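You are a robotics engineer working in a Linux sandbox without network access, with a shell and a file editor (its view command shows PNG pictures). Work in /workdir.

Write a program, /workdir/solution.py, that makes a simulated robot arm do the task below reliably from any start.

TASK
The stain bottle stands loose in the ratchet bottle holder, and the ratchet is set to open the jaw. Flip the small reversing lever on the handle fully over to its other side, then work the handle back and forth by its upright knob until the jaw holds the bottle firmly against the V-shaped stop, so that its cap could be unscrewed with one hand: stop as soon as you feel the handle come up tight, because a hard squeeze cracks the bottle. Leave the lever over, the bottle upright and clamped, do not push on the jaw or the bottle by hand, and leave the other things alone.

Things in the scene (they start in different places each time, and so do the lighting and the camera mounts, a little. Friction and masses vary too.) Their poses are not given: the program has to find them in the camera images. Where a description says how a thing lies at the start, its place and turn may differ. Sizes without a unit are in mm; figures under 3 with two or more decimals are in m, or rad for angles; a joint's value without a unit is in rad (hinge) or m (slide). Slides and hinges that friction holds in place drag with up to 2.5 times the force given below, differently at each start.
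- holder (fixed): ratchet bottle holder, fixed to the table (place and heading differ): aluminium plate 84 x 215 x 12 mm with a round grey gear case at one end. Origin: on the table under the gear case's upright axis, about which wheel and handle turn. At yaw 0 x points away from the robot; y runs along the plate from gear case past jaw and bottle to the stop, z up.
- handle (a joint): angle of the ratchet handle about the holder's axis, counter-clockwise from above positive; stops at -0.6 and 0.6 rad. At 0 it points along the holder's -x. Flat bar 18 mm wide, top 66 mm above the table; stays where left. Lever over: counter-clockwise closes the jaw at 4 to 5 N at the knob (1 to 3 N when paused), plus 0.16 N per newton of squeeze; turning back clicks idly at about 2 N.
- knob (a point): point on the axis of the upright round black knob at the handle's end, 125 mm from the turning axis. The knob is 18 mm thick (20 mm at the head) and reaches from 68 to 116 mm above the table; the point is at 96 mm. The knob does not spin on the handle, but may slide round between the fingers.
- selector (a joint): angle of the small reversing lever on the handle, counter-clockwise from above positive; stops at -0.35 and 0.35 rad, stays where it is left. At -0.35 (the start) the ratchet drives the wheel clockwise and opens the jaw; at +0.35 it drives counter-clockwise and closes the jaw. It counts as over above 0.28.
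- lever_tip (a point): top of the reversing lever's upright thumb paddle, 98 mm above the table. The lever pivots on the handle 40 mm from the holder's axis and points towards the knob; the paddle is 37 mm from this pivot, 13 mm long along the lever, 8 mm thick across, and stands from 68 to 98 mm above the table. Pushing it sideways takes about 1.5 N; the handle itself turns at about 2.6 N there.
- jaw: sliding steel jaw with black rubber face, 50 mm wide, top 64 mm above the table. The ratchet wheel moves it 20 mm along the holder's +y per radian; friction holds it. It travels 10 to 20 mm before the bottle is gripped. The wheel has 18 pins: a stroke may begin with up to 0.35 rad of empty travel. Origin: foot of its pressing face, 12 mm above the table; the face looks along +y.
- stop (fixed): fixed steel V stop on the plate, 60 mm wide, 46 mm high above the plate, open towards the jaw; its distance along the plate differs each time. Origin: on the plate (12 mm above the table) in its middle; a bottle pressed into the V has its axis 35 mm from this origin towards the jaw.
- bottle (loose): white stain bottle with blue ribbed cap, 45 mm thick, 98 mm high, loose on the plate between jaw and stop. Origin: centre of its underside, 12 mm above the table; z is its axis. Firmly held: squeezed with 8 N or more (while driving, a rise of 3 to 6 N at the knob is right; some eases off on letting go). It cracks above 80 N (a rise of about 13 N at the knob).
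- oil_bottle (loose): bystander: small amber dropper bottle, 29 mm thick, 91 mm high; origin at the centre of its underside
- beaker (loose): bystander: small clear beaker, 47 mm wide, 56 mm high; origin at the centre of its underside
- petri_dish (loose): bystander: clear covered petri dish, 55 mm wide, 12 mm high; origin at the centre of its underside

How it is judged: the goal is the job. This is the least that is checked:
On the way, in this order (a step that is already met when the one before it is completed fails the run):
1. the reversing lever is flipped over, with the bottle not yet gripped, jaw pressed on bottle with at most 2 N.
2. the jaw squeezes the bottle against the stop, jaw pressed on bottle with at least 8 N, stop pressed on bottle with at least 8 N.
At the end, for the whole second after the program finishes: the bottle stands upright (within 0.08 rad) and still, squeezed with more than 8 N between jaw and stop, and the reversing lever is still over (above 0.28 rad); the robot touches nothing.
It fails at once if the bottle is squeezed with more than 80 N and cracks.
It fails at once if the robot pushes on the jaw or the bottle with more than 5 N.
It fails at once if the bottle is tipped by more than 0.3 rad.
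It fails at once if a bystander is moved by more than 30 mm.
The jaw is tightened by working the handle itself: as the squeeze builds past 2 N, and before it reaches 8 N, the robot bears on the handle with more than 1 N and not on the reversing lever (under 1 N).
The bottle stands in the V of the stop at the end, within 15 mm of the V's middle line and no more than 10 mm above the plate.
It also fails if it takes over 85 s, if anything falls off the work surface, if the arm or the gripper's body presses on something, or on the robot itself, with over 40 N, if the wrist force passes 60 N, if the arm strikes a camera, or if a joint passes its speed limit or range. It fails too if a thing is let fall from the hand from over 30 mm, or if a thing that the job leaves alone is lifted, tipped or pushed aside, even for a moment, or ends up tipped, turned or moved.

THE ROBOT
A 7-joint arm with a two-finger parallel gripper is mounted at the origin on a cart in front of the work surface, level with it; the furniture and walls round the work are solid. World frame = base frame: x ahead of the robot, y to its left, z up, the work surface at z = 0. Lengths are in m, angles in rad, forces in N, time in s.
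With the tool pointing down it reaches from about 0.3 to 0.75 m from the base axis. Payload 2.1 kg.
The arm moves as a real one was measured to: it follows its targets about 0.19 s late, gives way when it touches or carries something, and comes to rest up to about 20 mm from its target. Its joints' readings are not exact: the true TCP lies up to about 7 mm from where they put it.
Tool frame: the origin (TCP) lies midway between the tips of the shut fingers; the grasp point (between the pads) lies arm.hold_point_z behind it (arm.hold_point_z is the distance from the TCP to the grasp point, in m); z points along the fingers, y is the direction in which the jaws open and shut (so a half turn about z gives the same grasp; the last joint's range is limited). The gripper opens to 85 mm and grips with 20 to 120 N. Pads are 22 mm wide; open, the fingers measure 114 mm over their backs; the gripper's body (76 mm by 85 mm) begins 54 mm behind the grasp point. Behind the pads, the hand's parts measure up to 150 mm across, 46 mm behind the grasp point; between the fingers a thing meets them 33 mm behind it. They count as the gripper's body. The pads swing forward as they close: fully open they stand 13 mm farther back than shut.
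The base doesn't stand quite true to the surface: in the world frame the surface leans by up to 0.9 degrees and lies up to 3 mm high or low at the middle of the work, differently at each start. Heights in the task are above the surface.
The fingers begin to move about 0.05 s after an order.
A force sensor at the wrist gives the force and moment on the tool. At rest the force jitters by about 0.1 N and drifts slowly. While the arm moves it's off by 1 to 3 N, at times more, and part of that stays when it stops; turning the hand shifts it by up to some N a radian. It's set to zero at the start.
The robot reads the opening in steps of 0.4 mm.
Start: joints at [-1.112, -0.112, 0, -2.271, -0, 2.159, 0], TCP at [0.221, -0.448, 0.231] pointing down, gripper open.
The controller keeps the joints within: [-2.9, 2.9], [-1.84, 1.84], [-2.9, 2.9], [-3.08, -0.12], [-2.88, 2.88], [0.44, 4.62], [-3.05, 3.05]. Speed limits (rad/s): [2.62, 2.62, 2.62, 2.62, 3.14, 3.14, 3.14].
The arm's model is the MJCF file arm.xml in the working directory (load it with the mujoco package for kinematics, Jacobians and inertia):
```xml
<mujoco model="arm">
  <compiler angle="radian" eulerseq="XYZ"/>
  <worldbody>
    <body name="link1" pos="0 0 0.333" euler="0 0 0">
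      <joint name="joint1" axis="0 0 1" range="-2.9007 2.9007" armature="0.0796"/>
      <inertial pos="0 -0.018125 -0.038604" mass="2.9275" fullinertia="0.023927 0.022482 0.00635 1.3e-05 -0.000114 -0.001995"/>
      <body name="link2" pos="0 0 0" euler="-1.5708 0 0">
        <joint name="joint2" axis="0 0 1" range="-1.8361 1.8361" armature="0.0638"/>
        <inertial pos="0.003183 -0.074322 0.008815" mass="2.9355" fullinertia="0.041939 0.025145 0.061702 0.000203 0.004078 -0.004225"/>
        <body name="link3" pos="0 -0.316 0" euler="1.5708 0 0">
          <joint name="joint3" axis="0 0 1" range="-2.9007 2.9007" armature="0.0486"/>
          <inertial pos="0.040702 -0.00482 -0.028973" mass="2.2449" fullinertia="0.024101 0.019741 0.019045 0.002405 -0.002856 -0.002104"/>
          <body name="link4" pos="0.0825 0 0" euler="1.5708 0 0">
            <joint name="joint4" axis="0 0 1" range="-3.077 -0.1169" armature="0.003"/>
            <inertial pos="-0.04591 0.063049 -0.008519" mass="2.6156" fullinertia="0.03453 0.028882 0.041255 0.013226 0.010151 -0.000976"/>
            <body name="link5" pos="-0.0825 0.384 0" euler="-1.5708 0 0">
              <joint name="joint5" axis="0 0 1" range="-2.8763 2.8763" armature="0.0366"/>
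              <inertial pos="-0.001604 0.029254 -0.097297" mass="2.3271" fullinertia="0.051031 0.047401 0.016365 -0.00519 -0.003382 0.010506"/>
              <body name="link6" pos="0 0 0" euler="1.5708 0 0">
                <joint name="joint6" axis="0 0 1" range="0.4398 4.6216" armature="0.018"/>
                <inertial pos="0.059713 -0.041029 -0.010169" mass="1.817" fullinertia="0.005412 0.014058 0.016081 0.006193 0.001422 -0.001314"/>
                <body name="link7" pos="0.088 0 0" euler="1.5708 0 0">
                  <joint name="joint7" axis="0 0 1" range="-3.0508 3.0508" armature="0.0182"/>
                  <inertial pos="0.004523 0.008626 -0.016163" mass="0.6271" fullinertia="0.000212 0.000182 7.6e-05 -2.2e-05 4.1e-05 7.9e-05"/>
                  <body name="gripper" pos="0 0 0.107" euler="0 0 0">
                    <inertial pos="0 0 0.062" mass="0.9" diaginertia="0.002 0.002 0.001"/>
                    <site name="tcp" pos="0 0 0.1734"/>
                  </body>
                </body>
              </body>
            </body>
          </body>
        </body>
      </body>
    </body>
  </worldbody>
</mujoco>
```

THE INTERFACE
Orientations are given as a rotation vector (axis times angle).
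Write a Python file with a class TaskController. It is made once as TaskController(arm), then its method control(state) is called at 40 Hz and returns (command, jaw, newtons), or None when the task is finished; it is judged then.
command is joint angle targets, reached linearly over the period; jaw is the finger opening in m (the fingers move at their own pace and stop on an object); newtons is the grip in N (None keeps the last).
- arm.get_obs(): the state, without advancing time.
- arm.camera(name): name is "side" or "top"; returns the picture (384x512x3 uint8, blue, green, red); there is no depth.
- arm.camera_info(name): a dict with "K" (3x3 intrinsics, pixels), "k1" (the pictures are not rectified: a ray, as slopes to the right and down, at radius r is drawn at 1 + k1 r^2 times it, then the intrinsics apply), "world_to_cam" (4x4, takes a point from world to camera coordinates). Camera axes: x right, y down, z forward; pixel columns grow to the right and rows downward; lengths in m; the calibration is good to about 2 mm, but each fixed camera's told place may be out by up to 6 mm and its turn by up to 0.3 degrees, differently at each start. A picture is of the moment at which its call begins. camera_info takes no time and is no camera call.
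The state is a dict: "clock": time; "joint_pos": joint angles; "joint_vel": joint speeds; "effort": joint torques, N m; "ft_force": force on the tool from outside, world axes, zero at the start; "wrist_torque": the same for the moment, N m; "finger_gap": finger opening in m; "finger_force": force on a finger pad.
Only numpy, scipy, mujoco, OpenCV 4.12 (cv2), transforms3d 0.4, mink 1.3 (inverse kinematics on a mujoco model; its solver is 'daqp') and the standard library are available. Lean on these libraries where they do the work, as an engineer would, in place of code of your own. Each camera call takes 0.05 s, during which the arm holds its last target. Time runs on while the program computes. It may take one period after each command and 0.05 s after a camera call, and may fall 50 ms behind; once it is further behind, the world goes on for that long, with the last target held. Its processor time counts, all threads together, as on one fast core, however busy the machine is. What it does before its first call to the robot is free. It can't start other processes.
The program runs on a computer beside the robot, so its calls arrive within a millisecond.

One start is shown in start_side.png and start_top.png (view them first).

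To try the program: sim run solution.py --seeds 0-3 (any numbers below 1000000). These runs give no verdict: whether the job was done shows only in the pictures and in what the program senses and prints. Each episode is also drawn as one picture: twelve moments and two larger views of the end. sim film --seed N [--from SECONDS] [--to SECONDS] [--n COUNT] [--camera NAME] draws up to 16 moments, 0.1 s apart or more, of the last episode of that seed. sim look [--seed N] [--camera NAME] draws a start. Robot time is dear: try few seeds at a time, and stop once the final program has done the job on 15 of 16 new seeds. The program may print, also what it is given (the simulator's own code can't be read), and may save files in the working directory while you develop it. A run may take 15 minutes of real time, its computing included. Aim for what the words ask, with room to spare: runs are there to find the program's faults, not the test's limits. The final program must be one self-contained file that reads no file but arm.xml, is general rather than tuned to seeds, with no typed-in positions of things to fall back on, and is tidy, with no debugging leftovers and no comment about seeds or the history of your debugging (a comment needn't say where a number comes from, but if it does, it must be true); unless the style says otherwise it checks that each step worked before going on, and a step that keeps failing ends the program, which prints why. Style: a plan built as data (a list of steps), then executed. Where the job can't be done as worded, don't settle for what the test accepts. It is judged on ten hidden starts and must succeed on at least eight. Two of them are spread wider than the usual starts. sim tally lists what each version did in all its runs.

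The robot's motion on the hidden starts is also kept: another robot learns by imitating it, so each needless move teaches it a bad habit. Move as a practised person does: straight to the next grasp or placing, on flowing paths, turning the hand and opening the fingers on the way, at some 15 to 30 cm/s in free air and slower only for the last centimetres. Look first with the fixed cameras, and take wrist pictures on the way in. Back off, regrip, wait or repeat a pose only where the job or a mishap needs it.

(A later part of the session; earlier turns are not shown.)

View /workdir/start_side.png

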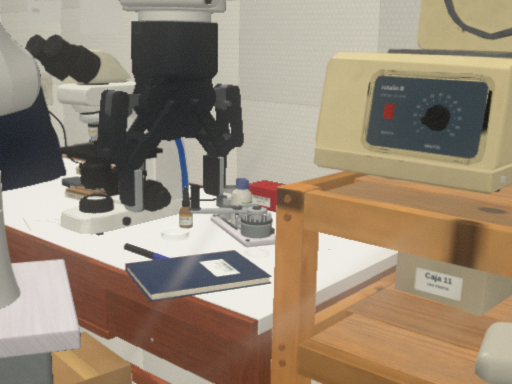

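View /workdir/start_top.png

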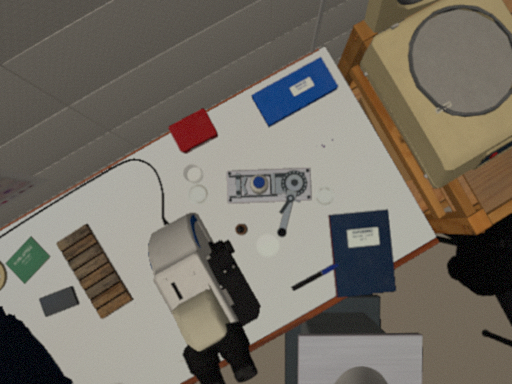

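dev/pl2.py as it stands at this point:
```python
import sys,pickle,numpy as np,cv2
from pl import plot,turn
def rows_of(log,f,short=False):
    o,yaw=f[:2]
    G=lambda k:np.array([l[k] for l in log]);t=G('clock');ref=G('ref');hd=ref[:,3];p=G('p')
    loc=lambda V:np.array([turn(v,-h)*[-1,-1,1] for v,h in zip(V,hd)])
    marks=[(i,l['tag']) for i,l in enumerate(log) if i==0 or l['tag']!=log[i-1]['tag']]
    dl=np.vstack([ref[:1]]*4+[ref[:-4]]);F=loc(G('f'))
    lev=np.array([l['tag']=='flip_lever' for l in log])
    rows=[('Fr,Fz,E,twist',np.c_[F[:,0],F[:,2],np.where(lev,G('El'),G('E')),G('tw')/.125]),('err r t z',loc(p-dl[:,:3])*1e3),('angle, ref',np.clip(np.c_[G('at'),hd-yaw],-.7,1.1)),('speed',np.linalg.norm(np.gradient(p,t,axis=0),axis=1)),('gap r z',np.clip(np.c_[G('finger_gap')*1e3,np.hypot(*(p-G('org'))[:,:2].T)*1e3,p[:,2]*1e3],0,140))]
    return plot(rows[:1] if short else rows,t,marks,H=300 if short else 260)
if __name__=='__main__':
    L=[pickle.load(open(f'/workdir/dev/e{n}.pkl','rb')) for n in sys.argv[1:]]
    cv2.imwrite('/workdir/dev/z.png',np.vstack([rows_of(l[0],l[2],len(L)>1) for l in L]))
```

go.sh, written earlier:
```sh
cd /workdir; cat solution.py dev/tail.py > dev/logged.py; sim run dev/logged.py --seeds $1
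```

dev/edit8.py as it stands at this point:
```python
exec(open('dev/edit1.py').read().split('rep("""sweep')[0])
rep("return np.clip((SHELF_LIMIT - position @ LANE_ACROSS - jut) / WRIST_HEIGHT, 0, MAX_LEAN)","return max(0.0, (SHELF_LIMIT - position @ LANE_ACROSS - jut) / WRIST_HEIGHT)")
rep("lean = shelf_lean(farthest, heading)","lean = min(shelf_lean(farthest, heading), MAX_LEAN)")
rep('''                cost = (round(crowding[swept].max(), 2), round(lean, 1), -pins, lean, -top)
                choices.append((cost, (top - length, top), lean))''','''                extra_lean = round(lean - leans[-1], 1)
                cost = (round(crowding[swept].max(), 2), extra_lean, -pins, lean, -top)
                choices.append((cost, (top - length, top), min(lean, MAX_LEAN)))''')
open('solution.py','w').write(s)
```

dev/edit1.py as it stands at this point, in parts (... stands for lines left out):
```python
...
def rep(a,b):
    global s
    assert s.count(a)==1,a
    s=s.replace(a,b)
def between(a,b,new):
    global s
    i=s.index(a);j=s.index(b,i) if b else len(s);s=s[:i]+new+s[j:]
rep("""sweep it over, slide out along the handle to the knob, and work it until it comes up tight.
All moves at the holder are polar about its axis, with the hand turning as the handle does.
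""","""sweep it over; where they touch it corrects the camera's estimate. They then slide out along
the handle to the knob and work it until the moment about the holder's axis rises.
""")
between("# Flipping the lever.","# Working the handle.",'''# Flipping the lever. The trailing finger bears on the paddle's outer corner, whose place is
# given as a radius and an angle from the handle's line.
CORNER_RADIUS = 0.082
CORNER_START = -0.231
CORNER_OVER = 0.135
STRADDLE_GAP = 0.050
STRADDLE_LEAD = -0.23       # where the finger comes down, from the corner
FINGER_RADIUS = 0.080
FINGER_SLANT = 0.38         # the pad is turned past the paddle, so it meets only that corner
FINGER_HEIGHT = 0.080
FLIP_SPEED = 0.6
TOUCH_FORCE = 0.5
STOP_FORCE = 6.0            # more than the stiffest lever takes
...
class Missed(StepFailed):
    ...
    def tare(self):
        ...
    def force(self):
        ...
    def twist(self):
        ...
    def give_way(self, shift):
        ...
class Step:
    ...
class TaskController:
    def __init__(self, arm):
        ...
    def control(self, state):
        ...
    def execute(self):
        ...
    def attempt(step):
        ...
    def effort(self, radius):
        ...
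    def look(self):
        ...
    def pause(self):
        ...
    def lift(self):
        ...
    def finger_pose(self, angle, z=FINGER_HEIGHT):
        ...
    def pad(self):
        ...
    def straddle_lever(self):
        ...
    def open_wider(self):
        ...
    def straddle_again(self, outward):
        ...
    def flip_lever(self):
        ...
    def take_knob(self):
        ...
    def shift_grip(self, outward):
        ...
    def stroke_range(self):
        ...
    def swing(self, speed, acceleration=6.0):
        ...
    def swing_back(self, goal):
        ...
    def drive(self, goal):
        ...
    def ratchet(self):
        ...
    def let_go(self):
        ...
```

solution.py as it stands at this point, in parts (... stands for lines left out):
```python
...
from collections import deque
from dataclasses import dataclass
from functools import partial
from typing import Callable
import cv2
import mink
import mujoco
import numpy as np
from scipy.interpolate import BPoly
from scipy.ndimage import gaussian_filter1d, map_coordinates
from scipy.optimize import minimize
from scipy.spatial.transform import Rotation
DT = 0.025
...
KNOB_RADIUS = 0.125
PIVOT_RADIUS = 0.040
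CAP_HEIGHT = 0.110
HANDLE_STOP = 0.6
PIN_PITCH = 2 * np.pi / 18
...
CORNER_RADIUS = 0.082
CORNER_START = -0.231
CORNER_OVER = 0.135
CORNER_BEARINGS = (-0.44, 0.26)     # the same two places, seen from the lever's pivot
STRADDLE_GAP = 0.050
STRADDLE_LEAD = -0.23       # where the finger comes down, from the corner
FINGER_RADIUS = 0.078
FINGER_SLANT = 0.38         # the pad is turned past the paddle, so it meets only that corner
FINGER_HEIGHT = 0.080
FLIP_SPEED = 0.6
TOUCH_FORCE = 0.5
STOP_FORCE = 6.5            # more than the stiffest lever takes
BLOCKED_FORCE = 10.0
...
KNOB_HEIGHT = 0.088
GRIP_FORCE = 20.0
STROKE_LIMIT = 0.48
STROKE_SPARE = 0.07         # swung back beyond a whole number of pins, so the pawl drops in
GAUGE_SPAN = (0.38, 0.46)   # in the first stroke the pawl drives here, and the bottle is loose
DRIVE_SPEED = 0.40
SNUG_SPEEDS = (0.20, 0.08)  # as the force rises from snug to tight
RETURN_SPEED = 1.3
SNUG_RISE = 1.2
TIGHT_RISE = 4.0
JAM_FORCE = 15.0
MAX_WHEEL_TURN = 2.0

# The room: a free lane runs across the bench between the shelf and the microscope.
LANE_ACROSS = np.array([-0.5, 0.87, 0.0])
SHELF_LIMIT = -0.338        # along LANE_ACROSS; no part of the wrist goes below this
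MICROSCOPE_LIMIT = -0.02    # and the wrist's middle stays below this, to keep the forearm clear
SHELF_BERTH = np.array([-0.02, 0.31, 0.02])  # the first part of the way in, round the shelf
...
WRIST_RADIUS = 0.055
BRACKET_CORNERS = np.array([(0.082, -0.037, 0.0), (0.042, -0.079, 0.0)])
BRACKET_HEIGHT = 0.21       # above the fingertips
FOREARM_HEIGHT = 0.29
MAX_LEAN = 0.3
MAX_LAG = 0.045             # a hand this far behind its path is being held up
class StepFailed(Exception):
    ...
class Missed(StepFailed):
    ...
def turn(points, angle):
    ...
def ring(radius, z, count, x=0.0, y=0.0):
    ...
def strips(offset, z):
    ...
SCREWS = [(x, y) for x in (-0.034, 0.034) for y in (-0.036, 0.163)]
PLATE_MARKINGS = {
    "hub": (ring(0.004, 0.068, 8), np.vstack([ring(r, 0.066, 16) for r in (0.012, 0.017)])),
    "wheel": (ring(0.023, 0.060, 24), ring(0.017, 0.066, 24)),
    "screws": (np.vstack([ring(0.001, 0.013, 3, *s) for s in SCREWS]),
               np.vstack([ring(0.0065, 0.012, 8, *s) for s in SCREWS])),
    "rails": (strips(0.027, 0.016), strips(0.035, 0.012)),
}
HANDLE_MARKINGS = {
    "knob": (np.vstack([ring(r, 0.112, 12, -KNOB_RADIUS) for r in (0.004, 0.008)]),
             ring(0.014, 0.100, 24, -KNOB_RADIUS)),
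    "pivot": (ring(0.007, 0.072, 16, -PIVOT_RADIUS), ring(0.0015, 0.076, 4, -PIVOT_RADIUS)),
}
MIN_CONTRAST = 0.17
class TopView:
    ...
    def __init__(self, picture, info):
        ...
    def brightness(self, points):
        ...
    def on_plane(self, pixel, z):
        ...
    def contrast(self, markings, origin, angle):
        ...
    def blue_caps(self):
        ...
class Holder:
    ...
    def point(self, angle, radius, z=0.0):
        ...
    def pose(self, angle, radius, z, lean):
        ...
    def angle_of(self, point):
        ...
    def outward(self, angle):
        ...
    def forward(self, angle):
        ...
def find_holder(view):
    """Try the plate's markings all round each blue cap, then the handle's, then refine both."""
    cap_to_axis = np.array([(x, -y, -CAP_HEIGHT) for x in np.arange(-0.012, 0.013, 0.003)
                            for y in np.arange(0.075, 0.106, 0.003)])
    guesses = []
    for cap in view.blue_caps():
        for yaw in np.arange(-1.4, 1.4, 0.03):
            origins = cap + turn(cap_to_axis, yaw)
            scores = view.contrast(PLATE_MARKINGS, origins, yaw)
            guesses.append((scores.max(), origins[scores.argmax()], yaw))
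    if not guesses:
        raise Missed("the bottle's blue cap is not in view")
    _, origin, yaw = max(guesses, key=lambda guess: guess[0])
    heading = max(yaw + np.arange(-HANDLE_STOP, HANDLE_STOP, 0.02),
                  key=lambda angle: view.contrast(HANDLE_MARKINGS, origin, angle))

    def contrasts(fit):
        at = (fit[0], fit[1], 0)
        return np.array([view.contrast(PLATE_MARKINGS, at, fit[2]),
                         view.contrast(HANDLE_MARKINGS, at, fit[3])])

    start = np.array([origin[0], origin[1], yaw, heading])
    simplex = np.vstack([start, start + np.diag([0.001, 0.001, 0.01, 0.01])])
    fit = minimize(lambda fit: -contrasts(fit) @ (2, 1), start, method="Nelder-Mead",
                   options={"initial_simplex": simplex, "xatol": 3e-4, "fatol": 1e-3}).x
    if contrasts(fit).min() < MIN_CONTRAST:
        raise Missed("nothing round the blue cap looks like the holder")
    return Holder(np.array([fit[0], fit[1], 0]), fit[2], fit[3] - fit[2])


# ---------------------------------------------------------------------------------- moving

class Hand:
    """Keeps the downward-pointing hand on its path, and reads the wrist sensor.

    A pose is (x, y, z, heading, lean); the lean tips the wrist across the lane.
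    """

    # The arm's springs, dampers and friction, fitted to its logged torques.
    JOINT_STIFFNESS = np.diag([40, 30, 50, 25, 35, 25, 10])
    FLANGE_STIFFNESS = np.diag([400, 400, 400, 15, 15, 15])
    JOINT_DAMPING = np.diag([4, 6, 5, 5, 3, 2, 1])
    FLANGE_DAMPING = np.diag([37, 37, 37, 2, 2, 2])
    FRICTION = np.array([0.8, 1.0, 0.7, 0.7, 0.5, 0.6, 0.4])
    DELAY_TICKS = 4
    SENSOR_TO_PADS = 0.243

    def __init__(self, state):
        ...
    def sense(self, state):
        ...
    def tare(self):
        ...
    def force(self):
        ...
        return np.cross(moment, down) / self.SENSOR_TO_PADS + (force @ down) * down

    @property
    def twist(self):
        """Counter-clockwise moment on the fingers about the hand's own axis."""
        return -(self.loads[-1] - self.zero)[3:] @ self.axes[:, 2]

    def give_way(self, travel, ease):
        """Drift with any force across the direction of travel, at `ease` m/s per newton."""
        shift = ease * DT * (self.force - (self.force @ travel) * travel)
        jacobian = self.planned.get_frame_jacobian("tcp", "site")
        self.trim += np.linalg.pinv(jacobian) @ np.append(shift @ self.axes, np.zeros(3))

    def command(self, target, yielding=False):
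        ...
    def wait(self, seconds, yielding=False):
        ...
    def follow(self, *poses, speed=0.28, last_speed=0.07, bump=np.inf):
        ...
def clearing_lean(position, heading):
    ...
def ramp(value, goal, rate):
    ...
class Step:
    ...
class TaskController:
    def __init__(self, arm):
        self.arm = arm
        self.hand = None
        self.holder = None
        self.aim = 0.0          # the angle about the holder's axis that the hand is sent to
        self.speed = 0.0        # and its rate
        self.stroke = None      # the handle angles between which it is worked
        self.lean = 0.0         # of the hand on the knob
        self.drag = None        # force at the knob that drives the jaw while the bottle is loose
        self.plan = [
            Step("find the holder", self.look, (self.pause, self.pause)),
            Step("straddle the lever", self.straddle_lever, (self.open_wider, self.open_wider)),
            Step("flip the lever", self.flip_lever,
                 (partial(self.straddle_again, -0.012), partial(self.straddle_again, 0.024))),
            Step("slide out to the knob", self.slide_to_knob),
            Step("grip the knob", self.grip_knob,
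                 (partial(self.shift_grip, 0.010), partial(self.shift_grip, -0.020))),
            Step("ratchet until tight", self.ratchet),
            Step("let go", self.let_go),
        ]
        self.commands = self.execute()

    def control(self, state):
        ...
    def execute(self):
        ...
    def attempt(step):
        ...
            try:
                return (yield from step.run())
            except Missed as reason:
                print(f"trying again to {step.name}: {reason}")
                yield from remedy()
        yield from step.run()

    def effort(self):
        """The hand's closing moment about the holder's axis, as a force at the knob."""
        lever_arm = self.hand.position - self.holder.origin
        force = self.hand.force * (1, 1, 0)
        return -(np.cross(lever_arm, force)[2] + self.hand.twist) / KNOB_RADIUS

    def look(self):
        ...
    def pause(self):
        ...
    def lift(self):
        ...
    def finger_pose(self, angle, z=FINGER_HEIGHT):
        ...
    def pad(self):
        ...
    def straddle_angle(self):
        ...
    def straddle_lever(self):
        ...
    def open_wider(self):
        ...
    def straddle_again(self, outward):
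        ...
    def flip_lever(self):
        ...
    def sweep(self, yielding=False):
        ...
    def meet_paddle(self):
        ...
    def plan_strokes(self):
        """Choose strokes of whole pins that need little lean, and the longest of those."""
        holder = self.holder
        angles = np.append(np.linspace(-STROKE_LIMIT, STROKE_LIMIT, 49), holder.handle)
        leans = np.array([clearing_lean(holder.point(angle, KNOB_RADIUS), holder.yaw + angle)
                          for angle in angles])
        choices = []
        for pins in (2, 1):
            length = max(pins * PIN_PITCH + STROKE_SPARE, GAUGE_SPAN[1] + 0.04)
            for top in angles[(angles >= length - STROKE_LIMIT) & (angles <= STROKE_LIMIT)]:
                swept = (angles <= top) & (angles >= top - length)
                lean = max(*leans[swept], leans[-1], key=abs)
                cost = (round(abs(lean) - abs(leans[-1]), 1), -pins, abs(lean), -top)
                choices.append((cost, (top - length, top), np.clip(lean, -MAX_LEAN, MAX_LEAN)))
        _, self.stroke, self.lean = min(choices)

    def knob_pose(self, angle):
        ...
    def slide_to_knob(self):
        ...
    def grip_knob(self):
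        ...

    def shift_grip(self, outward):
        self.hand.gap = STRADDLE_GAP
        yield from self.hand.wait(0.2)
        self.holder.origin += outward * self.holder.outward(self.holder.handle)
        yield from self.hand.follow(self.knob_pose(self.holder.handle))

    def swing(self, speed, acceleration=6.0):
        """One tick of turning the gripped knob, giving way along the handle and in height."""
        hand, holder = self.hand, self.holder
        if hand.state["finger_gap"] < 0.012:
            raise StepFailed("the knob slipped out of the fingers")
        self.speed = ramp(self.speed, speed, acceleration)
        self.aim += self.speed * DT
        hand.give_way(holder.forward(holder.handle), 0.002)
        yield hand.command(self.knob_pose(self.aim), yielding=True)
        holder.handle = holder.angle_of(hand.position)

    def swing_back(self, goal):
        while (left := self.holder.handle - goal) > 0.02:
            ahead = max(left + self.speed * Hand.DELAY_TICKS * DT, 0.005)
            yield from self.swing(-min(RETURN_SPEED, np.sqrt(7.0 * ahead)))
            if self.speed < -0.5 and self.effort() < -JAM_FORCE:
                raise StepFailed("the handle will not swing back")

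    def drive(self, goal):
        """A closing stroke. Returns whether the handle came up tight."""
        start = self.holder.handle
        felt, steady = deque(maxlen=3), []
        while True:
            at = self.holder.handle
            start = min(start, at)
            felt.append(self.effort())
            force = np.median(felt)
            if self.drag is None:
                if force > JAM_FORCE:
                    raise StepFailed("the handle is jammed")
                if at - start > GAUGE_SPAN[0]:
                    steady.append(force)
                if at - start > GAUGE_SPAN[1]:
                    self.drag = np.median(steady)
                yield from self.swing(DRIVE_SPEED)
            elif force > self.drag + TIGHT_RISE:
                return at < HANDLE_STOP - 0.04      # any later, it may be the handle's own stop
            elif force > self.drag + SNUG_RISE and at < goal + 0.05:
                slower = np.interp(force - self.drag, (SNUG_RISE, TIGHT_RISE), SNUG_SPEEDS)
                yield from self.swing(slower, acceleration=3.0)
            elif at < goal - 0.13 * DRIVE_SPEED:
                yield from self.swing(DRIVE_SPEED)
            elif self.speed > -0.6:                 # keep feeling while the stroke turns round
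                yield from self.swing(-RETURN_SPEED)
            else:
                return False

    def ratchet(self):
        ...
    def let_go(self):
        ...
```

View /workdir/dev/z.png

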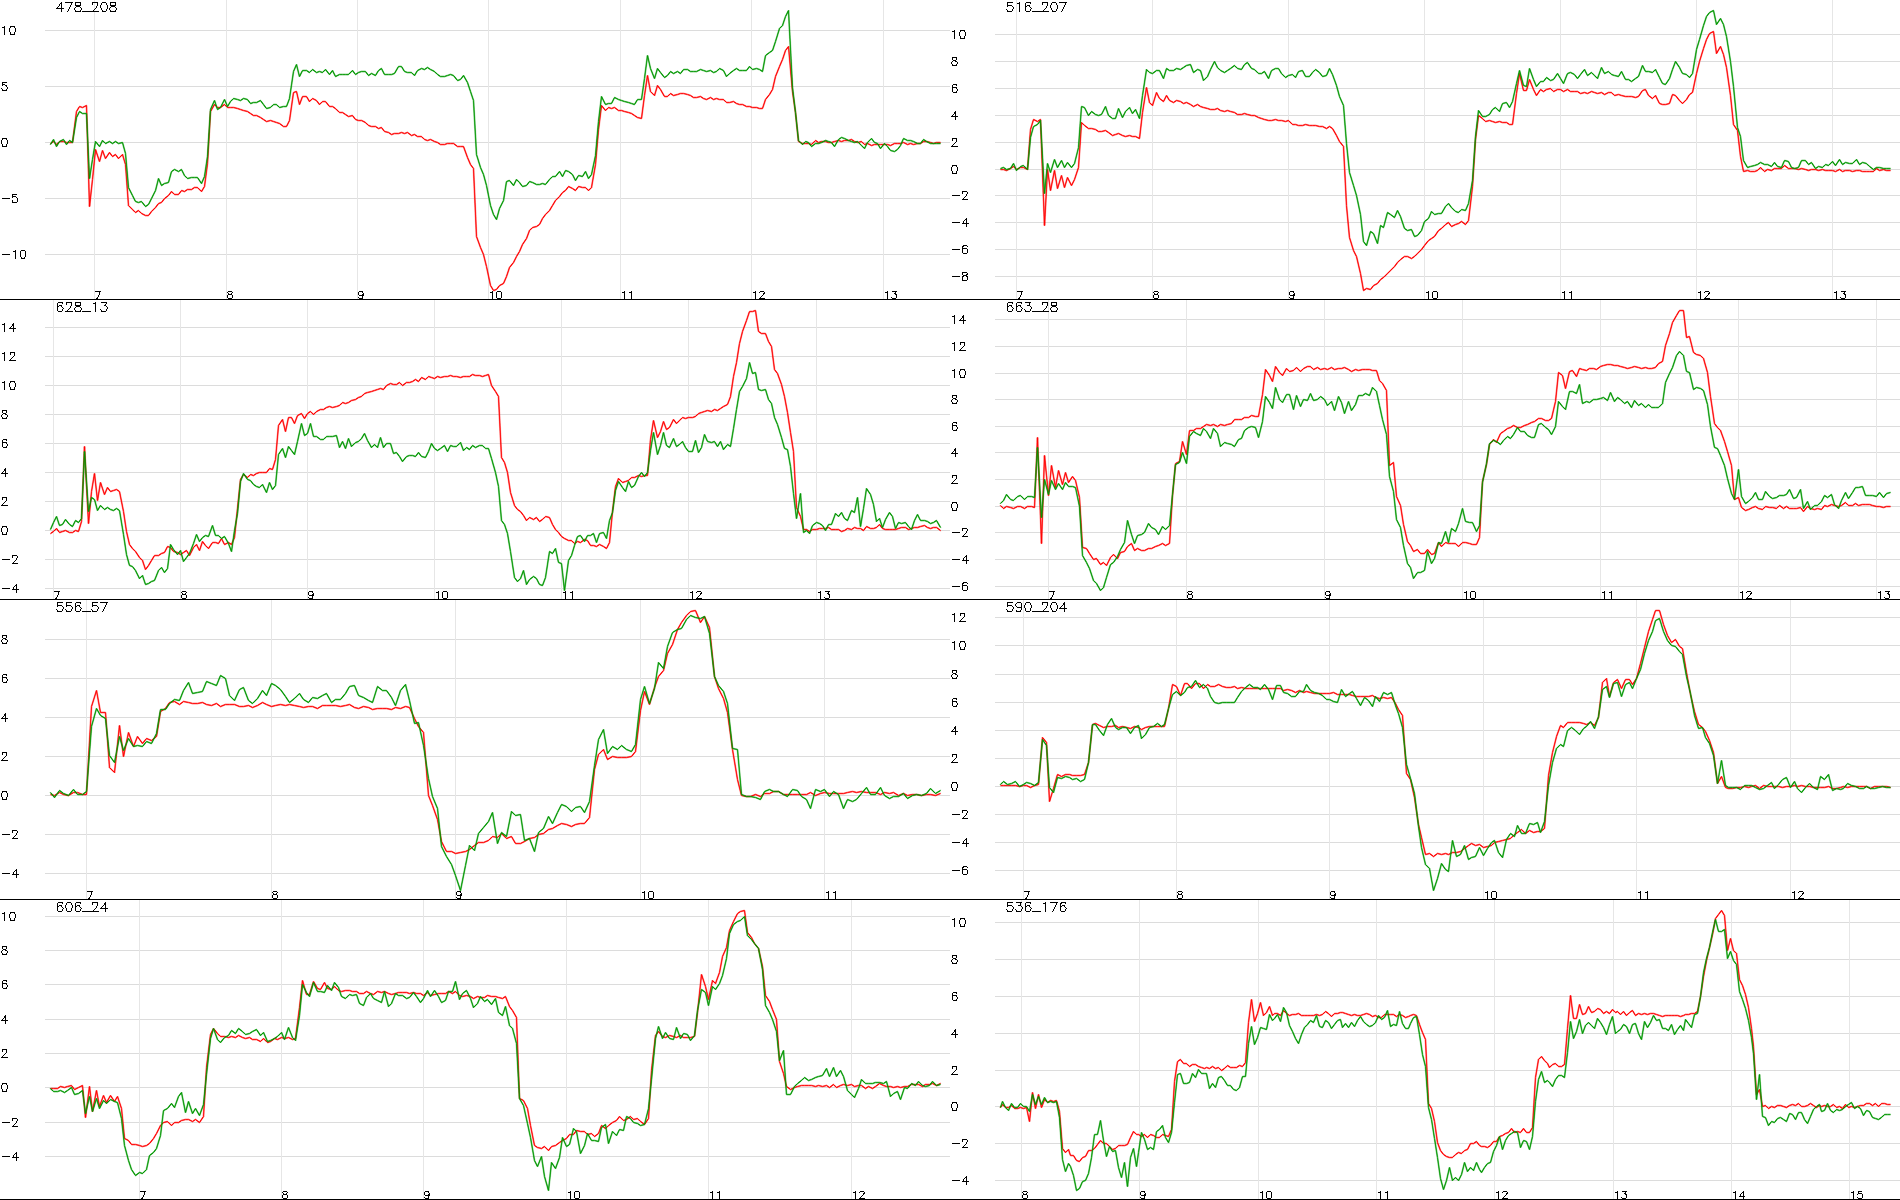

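```bash
cd /workdir; cat > dev/edit10.py <<'E'
exec(open('dev/edit1.py').read().split('rep("""sweep')[0])
rep("    SENSOR_TO_PADS = 0.243\n","    SENSOR_TO_PADS = 0.243\n    SENSOR_TO_TIPS = 0.260\n")
rep("    def give_way(",'''    def moment_about(self, point):
        """The whole load's moment about an upright axis through this point."""
        force, moment = np.split(self.loads[-1] - self.zero, 2)
        sensor = self.position - self.SENSOR_TO_TIPS * self.axes[:, 2]
        return (np.cross(sensor - point, force) + moment)[2]

    def give_way(''')
between("    def effort(self)","    def look(",'''''')
rep("    def swing(self",'''    def feel_effort(self):
        """Update the hand's closing moment about the holder's axis, as a force at the knob.

        The steady reading is skewed when the pads wring the knob; the exact one is noisy, so it
        only supplies a slow correction.
        """
        hand, origin = self.hand, self.holder.origin
        steady = np.cross(hand.position - origin, hand.force)[2] + hand.twist
        self.wring += 0.15 * (hand.moment_about(origin) - steady - self.wring)
        self.effort = -(steady + self.wring) / KNOB_RADIUS

    def swing(self''')
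rep("        holder.handle = holder.angle_of(hand.position)\n","        holder.handle = holder.angle_of(hand.position)\n        self.feel_effort()\n")
s=s.replace("self.effort()","self.effort")
rep("        self.drag = None        # force at the knob that drives the jaw while the bottle is loose\n","        self.effort = 0.0       # closing force at the knob\n        self.wring = 0.0        # correction to the moment from which it is found\n        self.drag = None        # the effort that drives the jaw while the bottle is loose\n")
rep("SNUG_RISE = 1.2","SNUG_RISE = 1.4")
rep("cost = (round(abs(lean) - abs(leans[-1]), 1), -pins","cost = ((abs(lean) - abs(leans[-1])) // 0.06, -pins")
open('solution.py','w').write(s)
E
python dev/edit10.py; sed -i 's/s.effort()/s.effort/' dev/tail.py; awk 'length>100{print FILENAME":"NR}' solution.py; python -m pyflakes solution.py 2>/dev/null; for s in 2033 2011 1001; do sh dev/go.sh $s| grep -v '^1 run'; done; cd dev; python pl2.py 478_208 628_13 663_28
```

View /workdir/dev/z.png

```text
seed 2033: ran (15.96 s, 0.21 s of it while the program computed)
  peaks (forces smoothed over 0.04 s; joint_speed as a share of its limit): {'wrist_N': 7.04, 'joint_speed': 0.52}
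  printed:
    tight: 11.0 N at the knob, up from 6.0 N
    done: the lever is over and the handle came up tight
    log 478_208 holder [0.479 0.209 0.   ] [-0.27  0.09] shift out/fwd [-5.3 -7. ]
     lever median 2.9 max 4.7; handle moved 0.068; knob first touch at gap 30.1 E 0.0; lean -0.19; drag 6.0 peak rise 6.3; angles -0.04..0.49 end 0.37; |Fz|max 6.5; gap 19.6; strokes 3
seed 2033 drawn, picture: /workdir/pics/film_48_2033.png
seed 2011: ran (15.37 s, 0.23 s of it while the program computed)
  peaks (forces smoothed over 0.04 s; joint_speed as a share of its limit): {'wrist_N': 7.91, 'joint_speed': 0.54}
  printed:
    tight: 11.4 N at the knob, up from 6.5 N
    done: the lever is over and the handle came up tight
    log 628_13 holder [0.629 0.014 0.   ] [0.13 0.05] shift out/fwd [-2.4  5.2]
     lever median 3.3 max 9.0; handle moved 0.257; knob first touch at gap 24.1 E 0.0; lean 0.20; drag 6.5 peak rise 5.1; angles -0.47..0.31 end -0.13; |Fz|max 5.6; gap 19.2; strokes 2
seed 2011 drawn, picture: /workdir/pics/film_49_2011.png
seed 1001: ran (13.25 s, 0.23 s of it while the program computed)
  peaks (forces smoothed over 0.04 s; joint_speed as a share of its limit): {'wrist_N': 8.38, 'joint_speed': 0.53}
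  printed:
    tight: 12.8 N at the knob, up from 8.7 N
    done: the lever is over and the handle came up tight
    log 663_28 holder [0.663 0.028 0.   ] [0.27 0.15] shift out/fwd [-6.5  0.3]
     lever median 4.2 max 6.8; handle moved 0.089; knob first touch at gap 24.1 E 0.0; lean 0.25; drag 8.7 peak rise 4.3; angles -0.47..0.25 end 0.20; |Fz|max 5.8; gap 20.3; strokes 1
seed 1001 drawn, picture: /workdir/pics/film_50_1001.png
```

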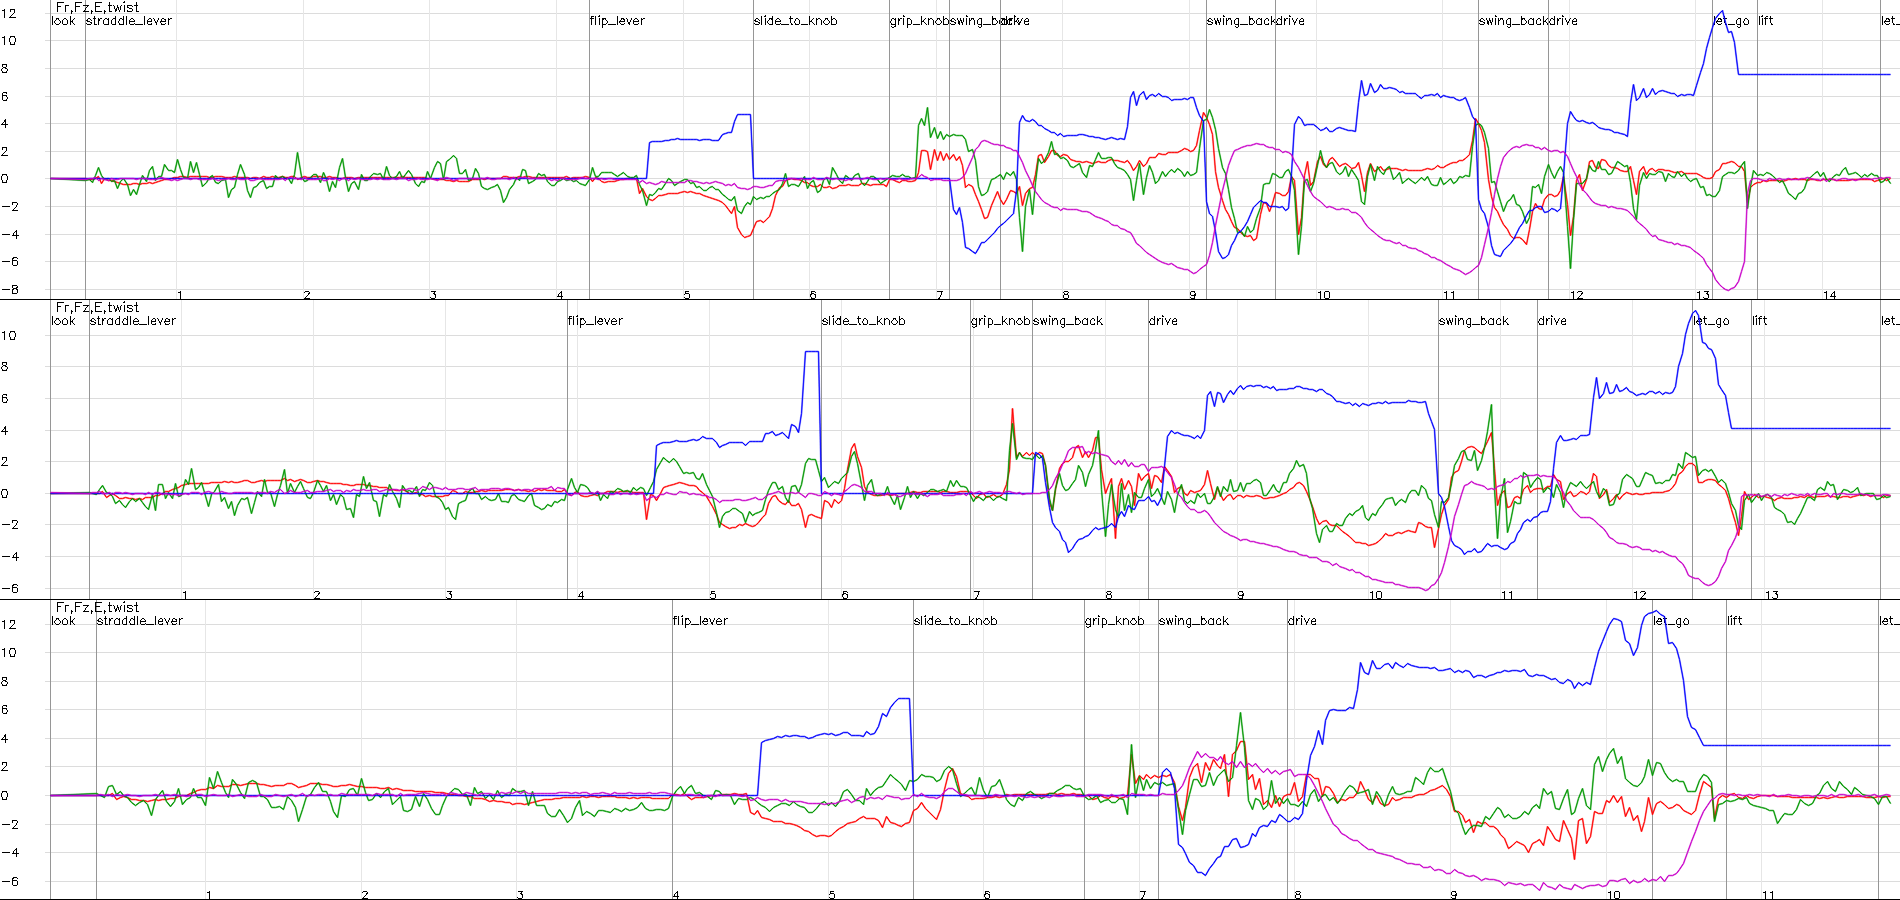

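```bash
cd /workdir; sed -n '1,80p' solution.py; sed -n '/^def clearing_lean/,$p' solution.py
```

```bash
cd /workdir; for r in 3000-3003 3004-3007; do sim run solution.py --seeds $r | grep -v -e drawn -e printed; done
```

```text
"""Clamp the stain bottle in the ratchet holder.

The top camera finds the holder. The open fingers come down astride the reversing lever and
sweep it over; where they touch it corrects the camera's estimate. They then slide out along
the handle to the knob and work it until the moment about the holder's axis rises.
"""
from collections import deque
from dataclasses import dataclass
from functools import partial
from typing import Callable

import cv2
import mink
import mujoco
import numpy as np
from scipy.interpolate import BPoly
from scipy.ndimage import gaussian_filter1d, map_coordinates
from scipy.optimize import minimize
from scipy.spatial.transform import Rotation

DT = 0.025

# The holder (m, rad).
KNOB_RADIUS = 0.125
PIVOT_RADIUS = 0.040
CAP_HEIGHT = 0.110
HANDLE_STOP = 0.6
PIN_PITCH = 2 * np.pi / 18

# Flipping the lever. The trailing finger bears on the paddle's outer corner, whose place is
# given as a radius and an angle from the handle's line.
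CORNER_RADIUS = 0.082
CORNER_START = -0.231
CORNER_OVER = 0.135
CORNER_BEARINGS = (-0.44, 0.26)     # the same two places, seen from the lever's pivot
STRADDLE_GAP = 0.050
STRADDLE_LEAD = -0.23       # where the finger comes down, from the corner
FINGER_RADIUS = 0.078
FINGER_SLANT = 0.38         # the pad is turned past the paddle, so it meets only that corner
FINGER_HEIGHT = 0.080
FLIP_SPEED = 0.6
TOUCH_FORCE = 0.5
STOP_FORCE = 6.5            # more than the stiffest lever takes
BLOCKED_FORCE = 10.0

# Working the handle. Forces are as felt at the knob.
KNOB_HEIGHT = 0.088
GRIP_FORCE = 20.0
STROKE_LIMIT = 0.48
STROKE_SPARE = 0.07         # swung back beyond a whole number of pins, so the pawl drops in
GAUGE_SPAN = (0.38, 0.46)   # in the first stroke the pawl drives here, and the bottle is loose
DRIVE_SPEED = 0.40
SNUG_SPEEDS = (0.20, 0.08)  # as the force rises from snug to tight
RETURN_SPEED = 1.3
SNUG_RISE = 1.4
TIGHT_RISE = 4.0
JAM_FORCE = 15.0
MAX_WHEEL_TURN = 2.0

# The room: a free lane runs across the bench between the shelf and the microscope.
LANE_ACROSS = np.array([-0.5, 0.87, 0.0])
SHELF_LIMIT = -0.338        # along LANE_ACROSS; no part of the wrist goes below this
MICROSCOPE_LIMIT = -0.02    # and the wrist's middle stays below this, to keep the forearm clear
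SHELF_BERTH = np.array([-0.02, 0.31, 0.02])  # the first part of the way in, round the shelf

# The wrist seen from above, at heading 0: a round body, and a bracket that juts out of it.
WRIST_RADIUS = 0.055
BRACKET_CORNERS = np.array([(0.082, -0.037, 0.0), (0.042, -0.079, 0.0)])
BRACKET_HEIGHT = 0.21       # above the fingertips
FOREARM_HEIGHT = 0.29
MAX_LEAN = 0.3
MAX_LAG = 0.045             # a hand this far behind its path is being held up


class StepFailed(Exception):
    """A step did not have the effect it should."""


class Missed(StepFailed):
    """A failure that has left things as they were, so the step may be tried again."""
def clearing_lean(position, heading):
    """The lean that keeps the arm off the shelf (positive) or the microscope (negative)."""
    across = position @ LANE_ACROSS
    jut = min(-WRIST_RADIUS, *(turn(BRACKET_CORNERS, heading) @ LANE_ACROSS))
    return (max(0.0, SHELF_LIMIT - across - jut) / BRACKET_HEIGHT
            + min(0.0, MICROSCOPE_LIMIT - across) / FOREARM_HEIGHT)


def ramp(value, goal, rate):
    """The value one tick later, on its way to the goal at this rate."""
    return value + np.clip(goal - value, -rate * DT, rate * DT)


# ---------------------------------------------------------------------------------- the job

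@dataclass
class Step:
    name: str
    run: Callable
    remedies: tuple = ()        # what to do before each further try, if the step misses


class TaskController:
    def __init__(self, arm):
        self.arm = arm
        self.hand = None
        self.holder = None
        self.aim = 0.0          # the angle about the holder's axis that the hand is sent to
        self.speed = 0.0        # and its rate
        self.stroke = None      # the handle angles between which it is worked
        self.lean = 0.0         # of the hand on the knob
        self.effort = 0.0       # closing force at the knob
        self.wring = 0.0        # correction to the moment from which it is found
        self.drag = None        # the effort that drives the jaw while the bottle is loose
        self.plan = [
            Step("find the holder", self.look, (self.pause, self.pause)),
            Step("straddle the lever", self.straddle_lever, (self.open_wider, self.open_wider)),
            Step("flip the lever", self.flip_lever,
                 (partial(self.straddle_again, -0.012), partial(self.straddle_again, 0.024))),
            Step("slide out to the knob", self.slide_to_knob),
            Step("grip the knob", self.grip_knob,
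                 (partial(self.shift_grip, 0.010), partial(self.shift_grip, -0.020))),
            Step("ratchet until tight", self.ratchet),
            Step("let go", self.let_go),
        ]
        self.commands = self.execute()

    def control(self, state):
        if self.hand is None:
            self.hand = Hand(state)
        self.hand.sense(state)
        return next(self.commands, None)

    def execute(self):
        for step in self.plan:
            try:
                yield from self.attempt(step)
            except StepFailed as reason:
                print(f"giving up: could not {step.name}: {reason}")
                return
        print("done: the lever is over and the handle came up tight")

    @staticmethod
    def attempt(step):
        for remedy in step.remedies:
            try:
                return (yield from step.run())
            except Missed as reason:
                print(f"trying again to {step.name}: {reason}")
                yield from remedy()
        yield from step.run()

    def look(self):
        self.holder = find_holder(TopView(self.arm.camera("top"), self.arm.camera_info("top")))
        self.hand.gap = STRADDLE_GAP
        yield self.hand.command(self.hand.target)

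    def pause(self):
        yield from self.hand.wait(0.2)

    def lift(self):
        yield from self.hand.follow(self.hand.target + (0, 0, 0.06, 0, 0), last_speed=0.2)

    # -- the lever

    def finger_pose(self, angle, z=FINGER_HEIGHT):
        """Hand pose that puts the trailing finger's pad at this angle about the holder's axis."""
        holder, half_gap = self.holder, self.hand.gap / 2
        handle = max(holder.handle, angle - CORNER_OVER)
        heading = holder.yaw + handle + FINGER_SLANT
        to_middle = half_gap * holder.forward(handle + FINGER_SLANT)
        last = holder.point(handle + CORNER_OVER + 0.05, FINGER_RADIUS) + to_middle
        first = holder.point(self.straddle_angle(), FINGER_RADIUS) + to_middle
        lean = max(clearing_lean(first, heading), clearing_lean(last, heading), key=abs)
        lean = np.clip(lean, -MAX_LEAN, MAX_LEAN)
        pad = holder.point(angle, FINGER_RADIUS, z + lean * half_gap)
        return np.append(pad + to_middle, (heading, lean))

    def pad(self):
        """The middle of the trailing finger's pad."""
        return self.hand.position - self.hand.gap / 2 * self.hand.axes[:, 1]

    def straddle_angle(self):
        return self.holder.handle + CORNER_START + STRADDLE_LEAD * self.hand.gap / STRADDLE_GAP

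    def straddle_lever(self):
        hand, angle = self.hand, self.straddle_angle()
        high, above, goal = (self.finger_pose(angle, z) for z in (0.24, 0.17, FINGER_HEIGHT))
        way = [above, above, goal]
        if np.linalg.norm(goal[:2] - hand.position[:2]) > 0.1:
            berth = np.append(hand.position + SHELF_BERTH, (hand.target[3:] + goal[3:]) / 2)
            way = [berth, (berth + 2 * high) / 3, high] + way
        yield from hand.follow(*way, bump=7.0)
        yield from hand.wait(0.05)
        if np.linalg.norm(hand.position - goal[:3]) > 0.010 or np.linalg.norm(hand.force) > 5.0:
            raise Missed("the fingers did not get down beside the paddle")

    def open_wider(self):
        yield from self.lift()
        self.hand.gap += 0.012
        self.holder.origin += (0, 0, 0.002)

    def straddle_again(self, outward):
        yield from self.lift()
        self.holder.origin += outward * self.holder.outward(self.holder.handle) - (0, 0, 0.003)
        yield from self.straddle_lever()

    def flip_lever(self):
        """Sweep the trailing finger through the paddle's travel, until its stop is felt."""
        hand, holder = self.hand, self.holder
        hand.tare()
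        self.aim, self.speed = self.straddle_angle(), 0.0
        touch, inward = yield from self.meet_paddle()
        throw = CORNER_OVER - CORNER_START
        felt, drags, pushes, twists = deque(maxlen=3), [], [], []
        while True:
            yield self.sweep(yielding=True)
            outward, push, _ = -hand.force @ hand.axes
            pushes.append(push)
            twists.append(outward * hand.gap / 2 - hand.twist)
            gone = holder.angle_of(self.pad()) - holder.angle_of(touch)
            share = gone / throw
            # The force square to the lever is steady while it swings, and steps up at its stop.
            bearing = np.interp(share, (0, 1), CORNER_BEARINGS) + max(0, gone - throw)
            felt.append(-hand.force @ holder.forward(holder.handle + bearing))
            force = np.median(felt)
            if share < 0.7:
                drags.append(force)
                if force > BLOCKED_FORCE:
                    raise StepFailed("the lever is blocked")
                continue
            # A stiff lever takes the handle along, and a step could then be the handle's stop.
            stepped = force > 1.5 * np.median(drags) and holder.handle + gone < HANDLE_STOP - 0.05
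            if force > BLOCKED_FORCE or (share > 0.95 and (stepped or force > STOP_FORCE)):
                break
            if holder.handle + gone > HANDLE_STOP + throw + 0.2:
                raise StepFailed("the lever's stop was not felt")
        yield from hand.wait(0.1, yielding=True)

        # Twist over push tells how far out on the pad the corner bore; that places the holder.
        out = np.clip(np.dot(twists, pushes) / np.dot(pushes, pushes), -0.012, 0.012)
        expected = holder.point(holder.handle + CORNER_START, CORNER_RADIUS)
        holder.origin += (touch - out * inward - expected) * (1, 1, 0)
        corner = holder.angle_of(self.pad() - out * hand.axes[:, 0])
        holder.handle = min(corner - CORNER_OVER, HANDLE_STOP - 0.01)

    def sweep(self, yielding=False):
        """One tick of the trailing finger's way round the holder's axis."""
        self.speed = ramp(self.speed, FLIP_SPEED, 4.0)
        self.aim += self.speed * DT
        if yielding:
            self.hand.give_way(self.holder.forward(self.aim), 0.004)
        return self.hand.command(self.finger_pose(self.aim), yielding)

    def meet_paddle(self):
        """Sweep until the paddle is felt. Returns the pad's place and direction at first touch."""
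        hand, holder = self.hand, self.holder
        pressed = 0
        while pressed < 3:
            if not pressed:
                last_free = self.pad(), hand.axes[:, 0]
            yield self.sweep()
            pressed = pressed + 1 if -hand.force @ hand.axes[:, 1] > TOUCH_FORCE else 0
            if holder.angle_of(self.pad()) > holder.handle + CORNER_START + 0.4:
                raise Missed("the finger passed the paddle without touching it")
        return last_free

    # -- the handle

    def plan_strokes(self):
        """Choose strokes of whole pins that need little lean, and the longest of those."""
        holder = self.holder
        angles = np.append(np.linspace(-STROKE_LIMIT, STROKE_LIMIT, 49), holder.handle)
        leans = np.array([clearing_lean(holder.point(angle, KNOB_RADIUS), holder.yaw + angle)
                          for angle in angles])
        choices = []
        for pins in (2, 1):
            length = max(pins * PIN_PITCH + STROKE_SPARE, GAUGE_SPAN[1] + 0.04)
            for top in angles[(angles >= length - STROKE_LIMIT) & (angles <= STROKE_LIMIT)]:
                swept = (angles <= top) & (angles >= top - length)
                lean = max(*leans[swept], leans[-1], key=abs)
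                cost = ((abs(lean) - abs(leans[-1])) // 0.06, -pins, abs(lean), -top)
                choices.append((cost, (top - length, top), np.clip(lean, -MAX_LEAN, MAX_LEAN)))
        _, self.stroke, self.lean = min(choices)

    def knob_pose(self, angle):
        return self.holder.pose(angle, KNOB_RADIUS, KNOB_HEIGHT, self.lean)

    def slide_to_knob(self):
        hand, holder = self.hand, self.holder
        self.plan_strokes()
        centred = holder.pose(holder.handle, FINGER_RADIUS + 0.005, KNOB_HEIGHT - 0.004,
                              max(self.lean, hand.target[4], key=abs))
        yield from hand.follow(centred, self.knob_pose(holder.handle),
                               speed=0.16, last_speed=0.12, bump=12.0)

    def grip_knob(self):
        hand = self.hand
        hand.tare()
        while hand.gap > 0.005:
            hand.gap = ramp(hand.gap, 0.0, 0.12)
            yield hand.command(hand.target, yielding=hand.state["finger_gap"] < 0.028)
        hand.gap = 0.0
        yield from hand.wait(0.1, yielding=True)
        if not 0.0165 < hand.state["finger_gap"] < 0.023 + 0.03 * abs(self.lean):
            raise Missed("the fingers did not close on the knob")

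    def shift_grip(self, outward):
        self.hand.gap = STRADDLE_GAP
        yield from self.hand.wait(0.2)
        self.holder.origin += outward * self.holder.outward(self.holder.handle)
        yield from self.hand.follow(self.knob_pose(self.holder.handle))

    def feel_effort(self):
        """Update the hand's closing moment about the holder's axis, as a force at the knob.

        The steady reading is skewed when the pads wring the knob; the exact one is noisy, so it
        only supplies a slow correction.
        """
        hand, origin = self.hand, self.holder.origin
        steady = np.cross(hand.position - origin, hand.force)[2] + hand.twist
        self.wring += 0.15 * (hand.moment_about(origin) - steady - self.wring)
        self.effort = -(steady + self.wring) / KNOB_RADIUS

    def swing(self, speed, acceleration=6.0):
        """One tick of turning the gripped knob, giving way along the handle and in height."""
        hand, holder = self.hand, self.holder
        if hand.state["finger_gap"] < 0.012:
            raise StepFailed("the knob slipped out of the fingers")
        self.speed = ramp(self.speed, speed, acceleration)
        self.aim += self.speed * DT
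        hand.give_way(holder.forward(holder.handle), 0.002)
        yield hand.command(self.knob_pose(self.aim), yielding=True)
        holder.handle = holder.angle_of(hand.position)
        self.feel_effort()

    def swing_back(self, goal):
        while (left := self.holder.handle - goal) > 0.02:
            ahead = max(left + self.speed * Hand.DELAY_TICKS * DT, 0.005)
            yield from self.swing(-min(RETURN_SPEED, np.sqrt(7.0 * ahead)))
            if self.speed < -0.5 and self.effort < -JAM_FORCE:
                raise StepFailed("the handle will not swing back")

    def drive(self, goal):
        """A closing stroke. Returns whether the handle came up tight."""
        start = self.holder.handle
        felt, steady = deque(maxlen=3), []
        while True:
            at = self.holder.handle
            start = min(start, at)
            felt.append(self.effort)
            force = np.median(felt)
            if self.drag is None:
                if force > JAM_FORCE:
                    raise StepFailed("the handle is jammed")
                if at - start > GAUGE_SPAN[0]:
                    steady.append(force)
                if at - start > GAUGE_SPAN[1]:
                    self.drag = np.median(steady)
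                yield from self.swing(DRIVE_SPEED)
            elif force > self.drag + TIGHT_RISE:
                return at < HANDLE_STOP - 0.04      # any later, it may be the handle's own stop
            elif force > self.drag + SNUG_RISE and at < goal + 0.05:
                slower = np.interp(force - self.drag, (SNUG_RISE, TIGHT_RISE), SNUG_SPEEDS)
                yield from self.swing(slower, acceleration=3.0)
            elif at < goal - 0.13 * DRIVE_SPEED:
                yield from self.swing(DRIVE_SPEED)
            elif self.speed > -0.6:                 # keep feeling while the stroke turns round
                yield from self.swing(-RETURN_SPEED)
            else:
                return False

    def ratchet(self):
        self.aim, self.speed = self.holder.handle, 0.0
        bottom, top = self.stroke
        if top - self.aim < GAUGE_SPAN[1] + 0.03:
            yield from self.swing_back(bottom)
        for _ in range(int(MAX_WHEEL_TURN / (top - bottom)) + 2):
            if (yield from self.drive(top)):
                print(f"tight: {self.effort:.1f} N at the knob, up from {self.drag:.1f} N")
                return
            yield from self.swing_back(bottom)
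        raise StepFailed("the handle never came up tight")

    def let_go(self):
        """Ease off, so the handle is not flicked, then open and lift clear."""
        hand = self.hand
        slack = self.holder.handle + 0.03
        while self.aim > slack:
            yield from self.swing(-0.4, acceleration=3.0)
        hand.gap = STRADDLE_GAP
        yield from hand.wait(0.15, yielding=True)
        yield from self.lift()
        yield from hand.wait(0.1)
        if hand.state["finger_gap"] < 0.03 or np.linalg.norm(hand.force) > 5.0:
            raise StepFailed("the hand is not free")
```

```text
seed 3000: ran (14.84 s, 0.22 s of it while the program computed)
  peaks (forces smoothed over 0.04 s; joint_speed as a share of its limit): {'wrist_N': 7.82, 'joint_speed': 0.57}
    tight: 11.2 N at the knob, up from 6.7 N
    done: the lever is over and the handle came up tight
seed 3001: ran (13.41 s, 0.21 s of it while the program computed)
  peaks (forces smoothed over 0.04 s; joint_speed as a share of its limit): {'wrist_N': 8.16, 'joint_speed': 0.54}
    tight: 11.5 N at the knob, up from 6.4 N
    done: the lever is over and the handle came up tight
seed 3002: ran (15.17 s, 0.22 s of it while the program computed)
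  peaks (forces smoothed over 0.04 s; joint_speed as a share of its limit): {'wrist_N': 8.78, 'joint_speed': 0.6}
    tight: 12.0 N at the knob, up from 7.2 N
    done: the lever is over and the handle came up tight
seed 3003: ran (13.54 s, 0.22 s of it while the program computed)
  peaks (forces smoothed over 0.04 s; joint_speed as a share of its limit): {'wrist_N': 8.56, 'joint_speed': 0.53}
    tight: 10.8 N at the knob, up from 6.1 N
    done: the lever is over and the handle came up tight
4 run
seed 3004: ran (14.17 s, 0.22 s of it while the program computed)
  peaks (forces smoothed over 0.04 s; joint_speed as a share of its limit): {'wrist_N': 8.27, 'joint_speed': 0.52}
    tight: 12.0 N at the knob, up from 6.7 N
    done: the lever is over and the handle came up tight
seed 3005: ran (15.34 s, 0.22 s of it while the program computed)
  peaks (forces smoothed over 0.04 s; joint_speed as a share of its limit): {'wrist_N': 11.97, 'joint_speed': 0.54}
    tight: 10.2 N at the knob, up from 5.6 N
    done: the lever is over and the handle came up tight
seed 3006: ran (14.82 s, 0.23 s of it while the program computed)
  peaks (forces smoothed over 0.04 s; joint_speed as a share of its limit): {'wrist_N': 8.23, 'joint_speed': 0.55}
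    tight: 11.3 N at the knob, up from 6.4 N
    done: the lever is over and the handle came up tight
seed 3007: ran (14.07 s, 0.23 s of it while the program computed)
  peaks (forces smoothed over 0.04 s; joint_speed as a share of its limit): {'wrist_N': 7.05, 'joint_speed': 0.54}
    tight: 9.4 N at the knob, up from 5.0 N
    done: the lever is over and the handle came up tight
4 run
```

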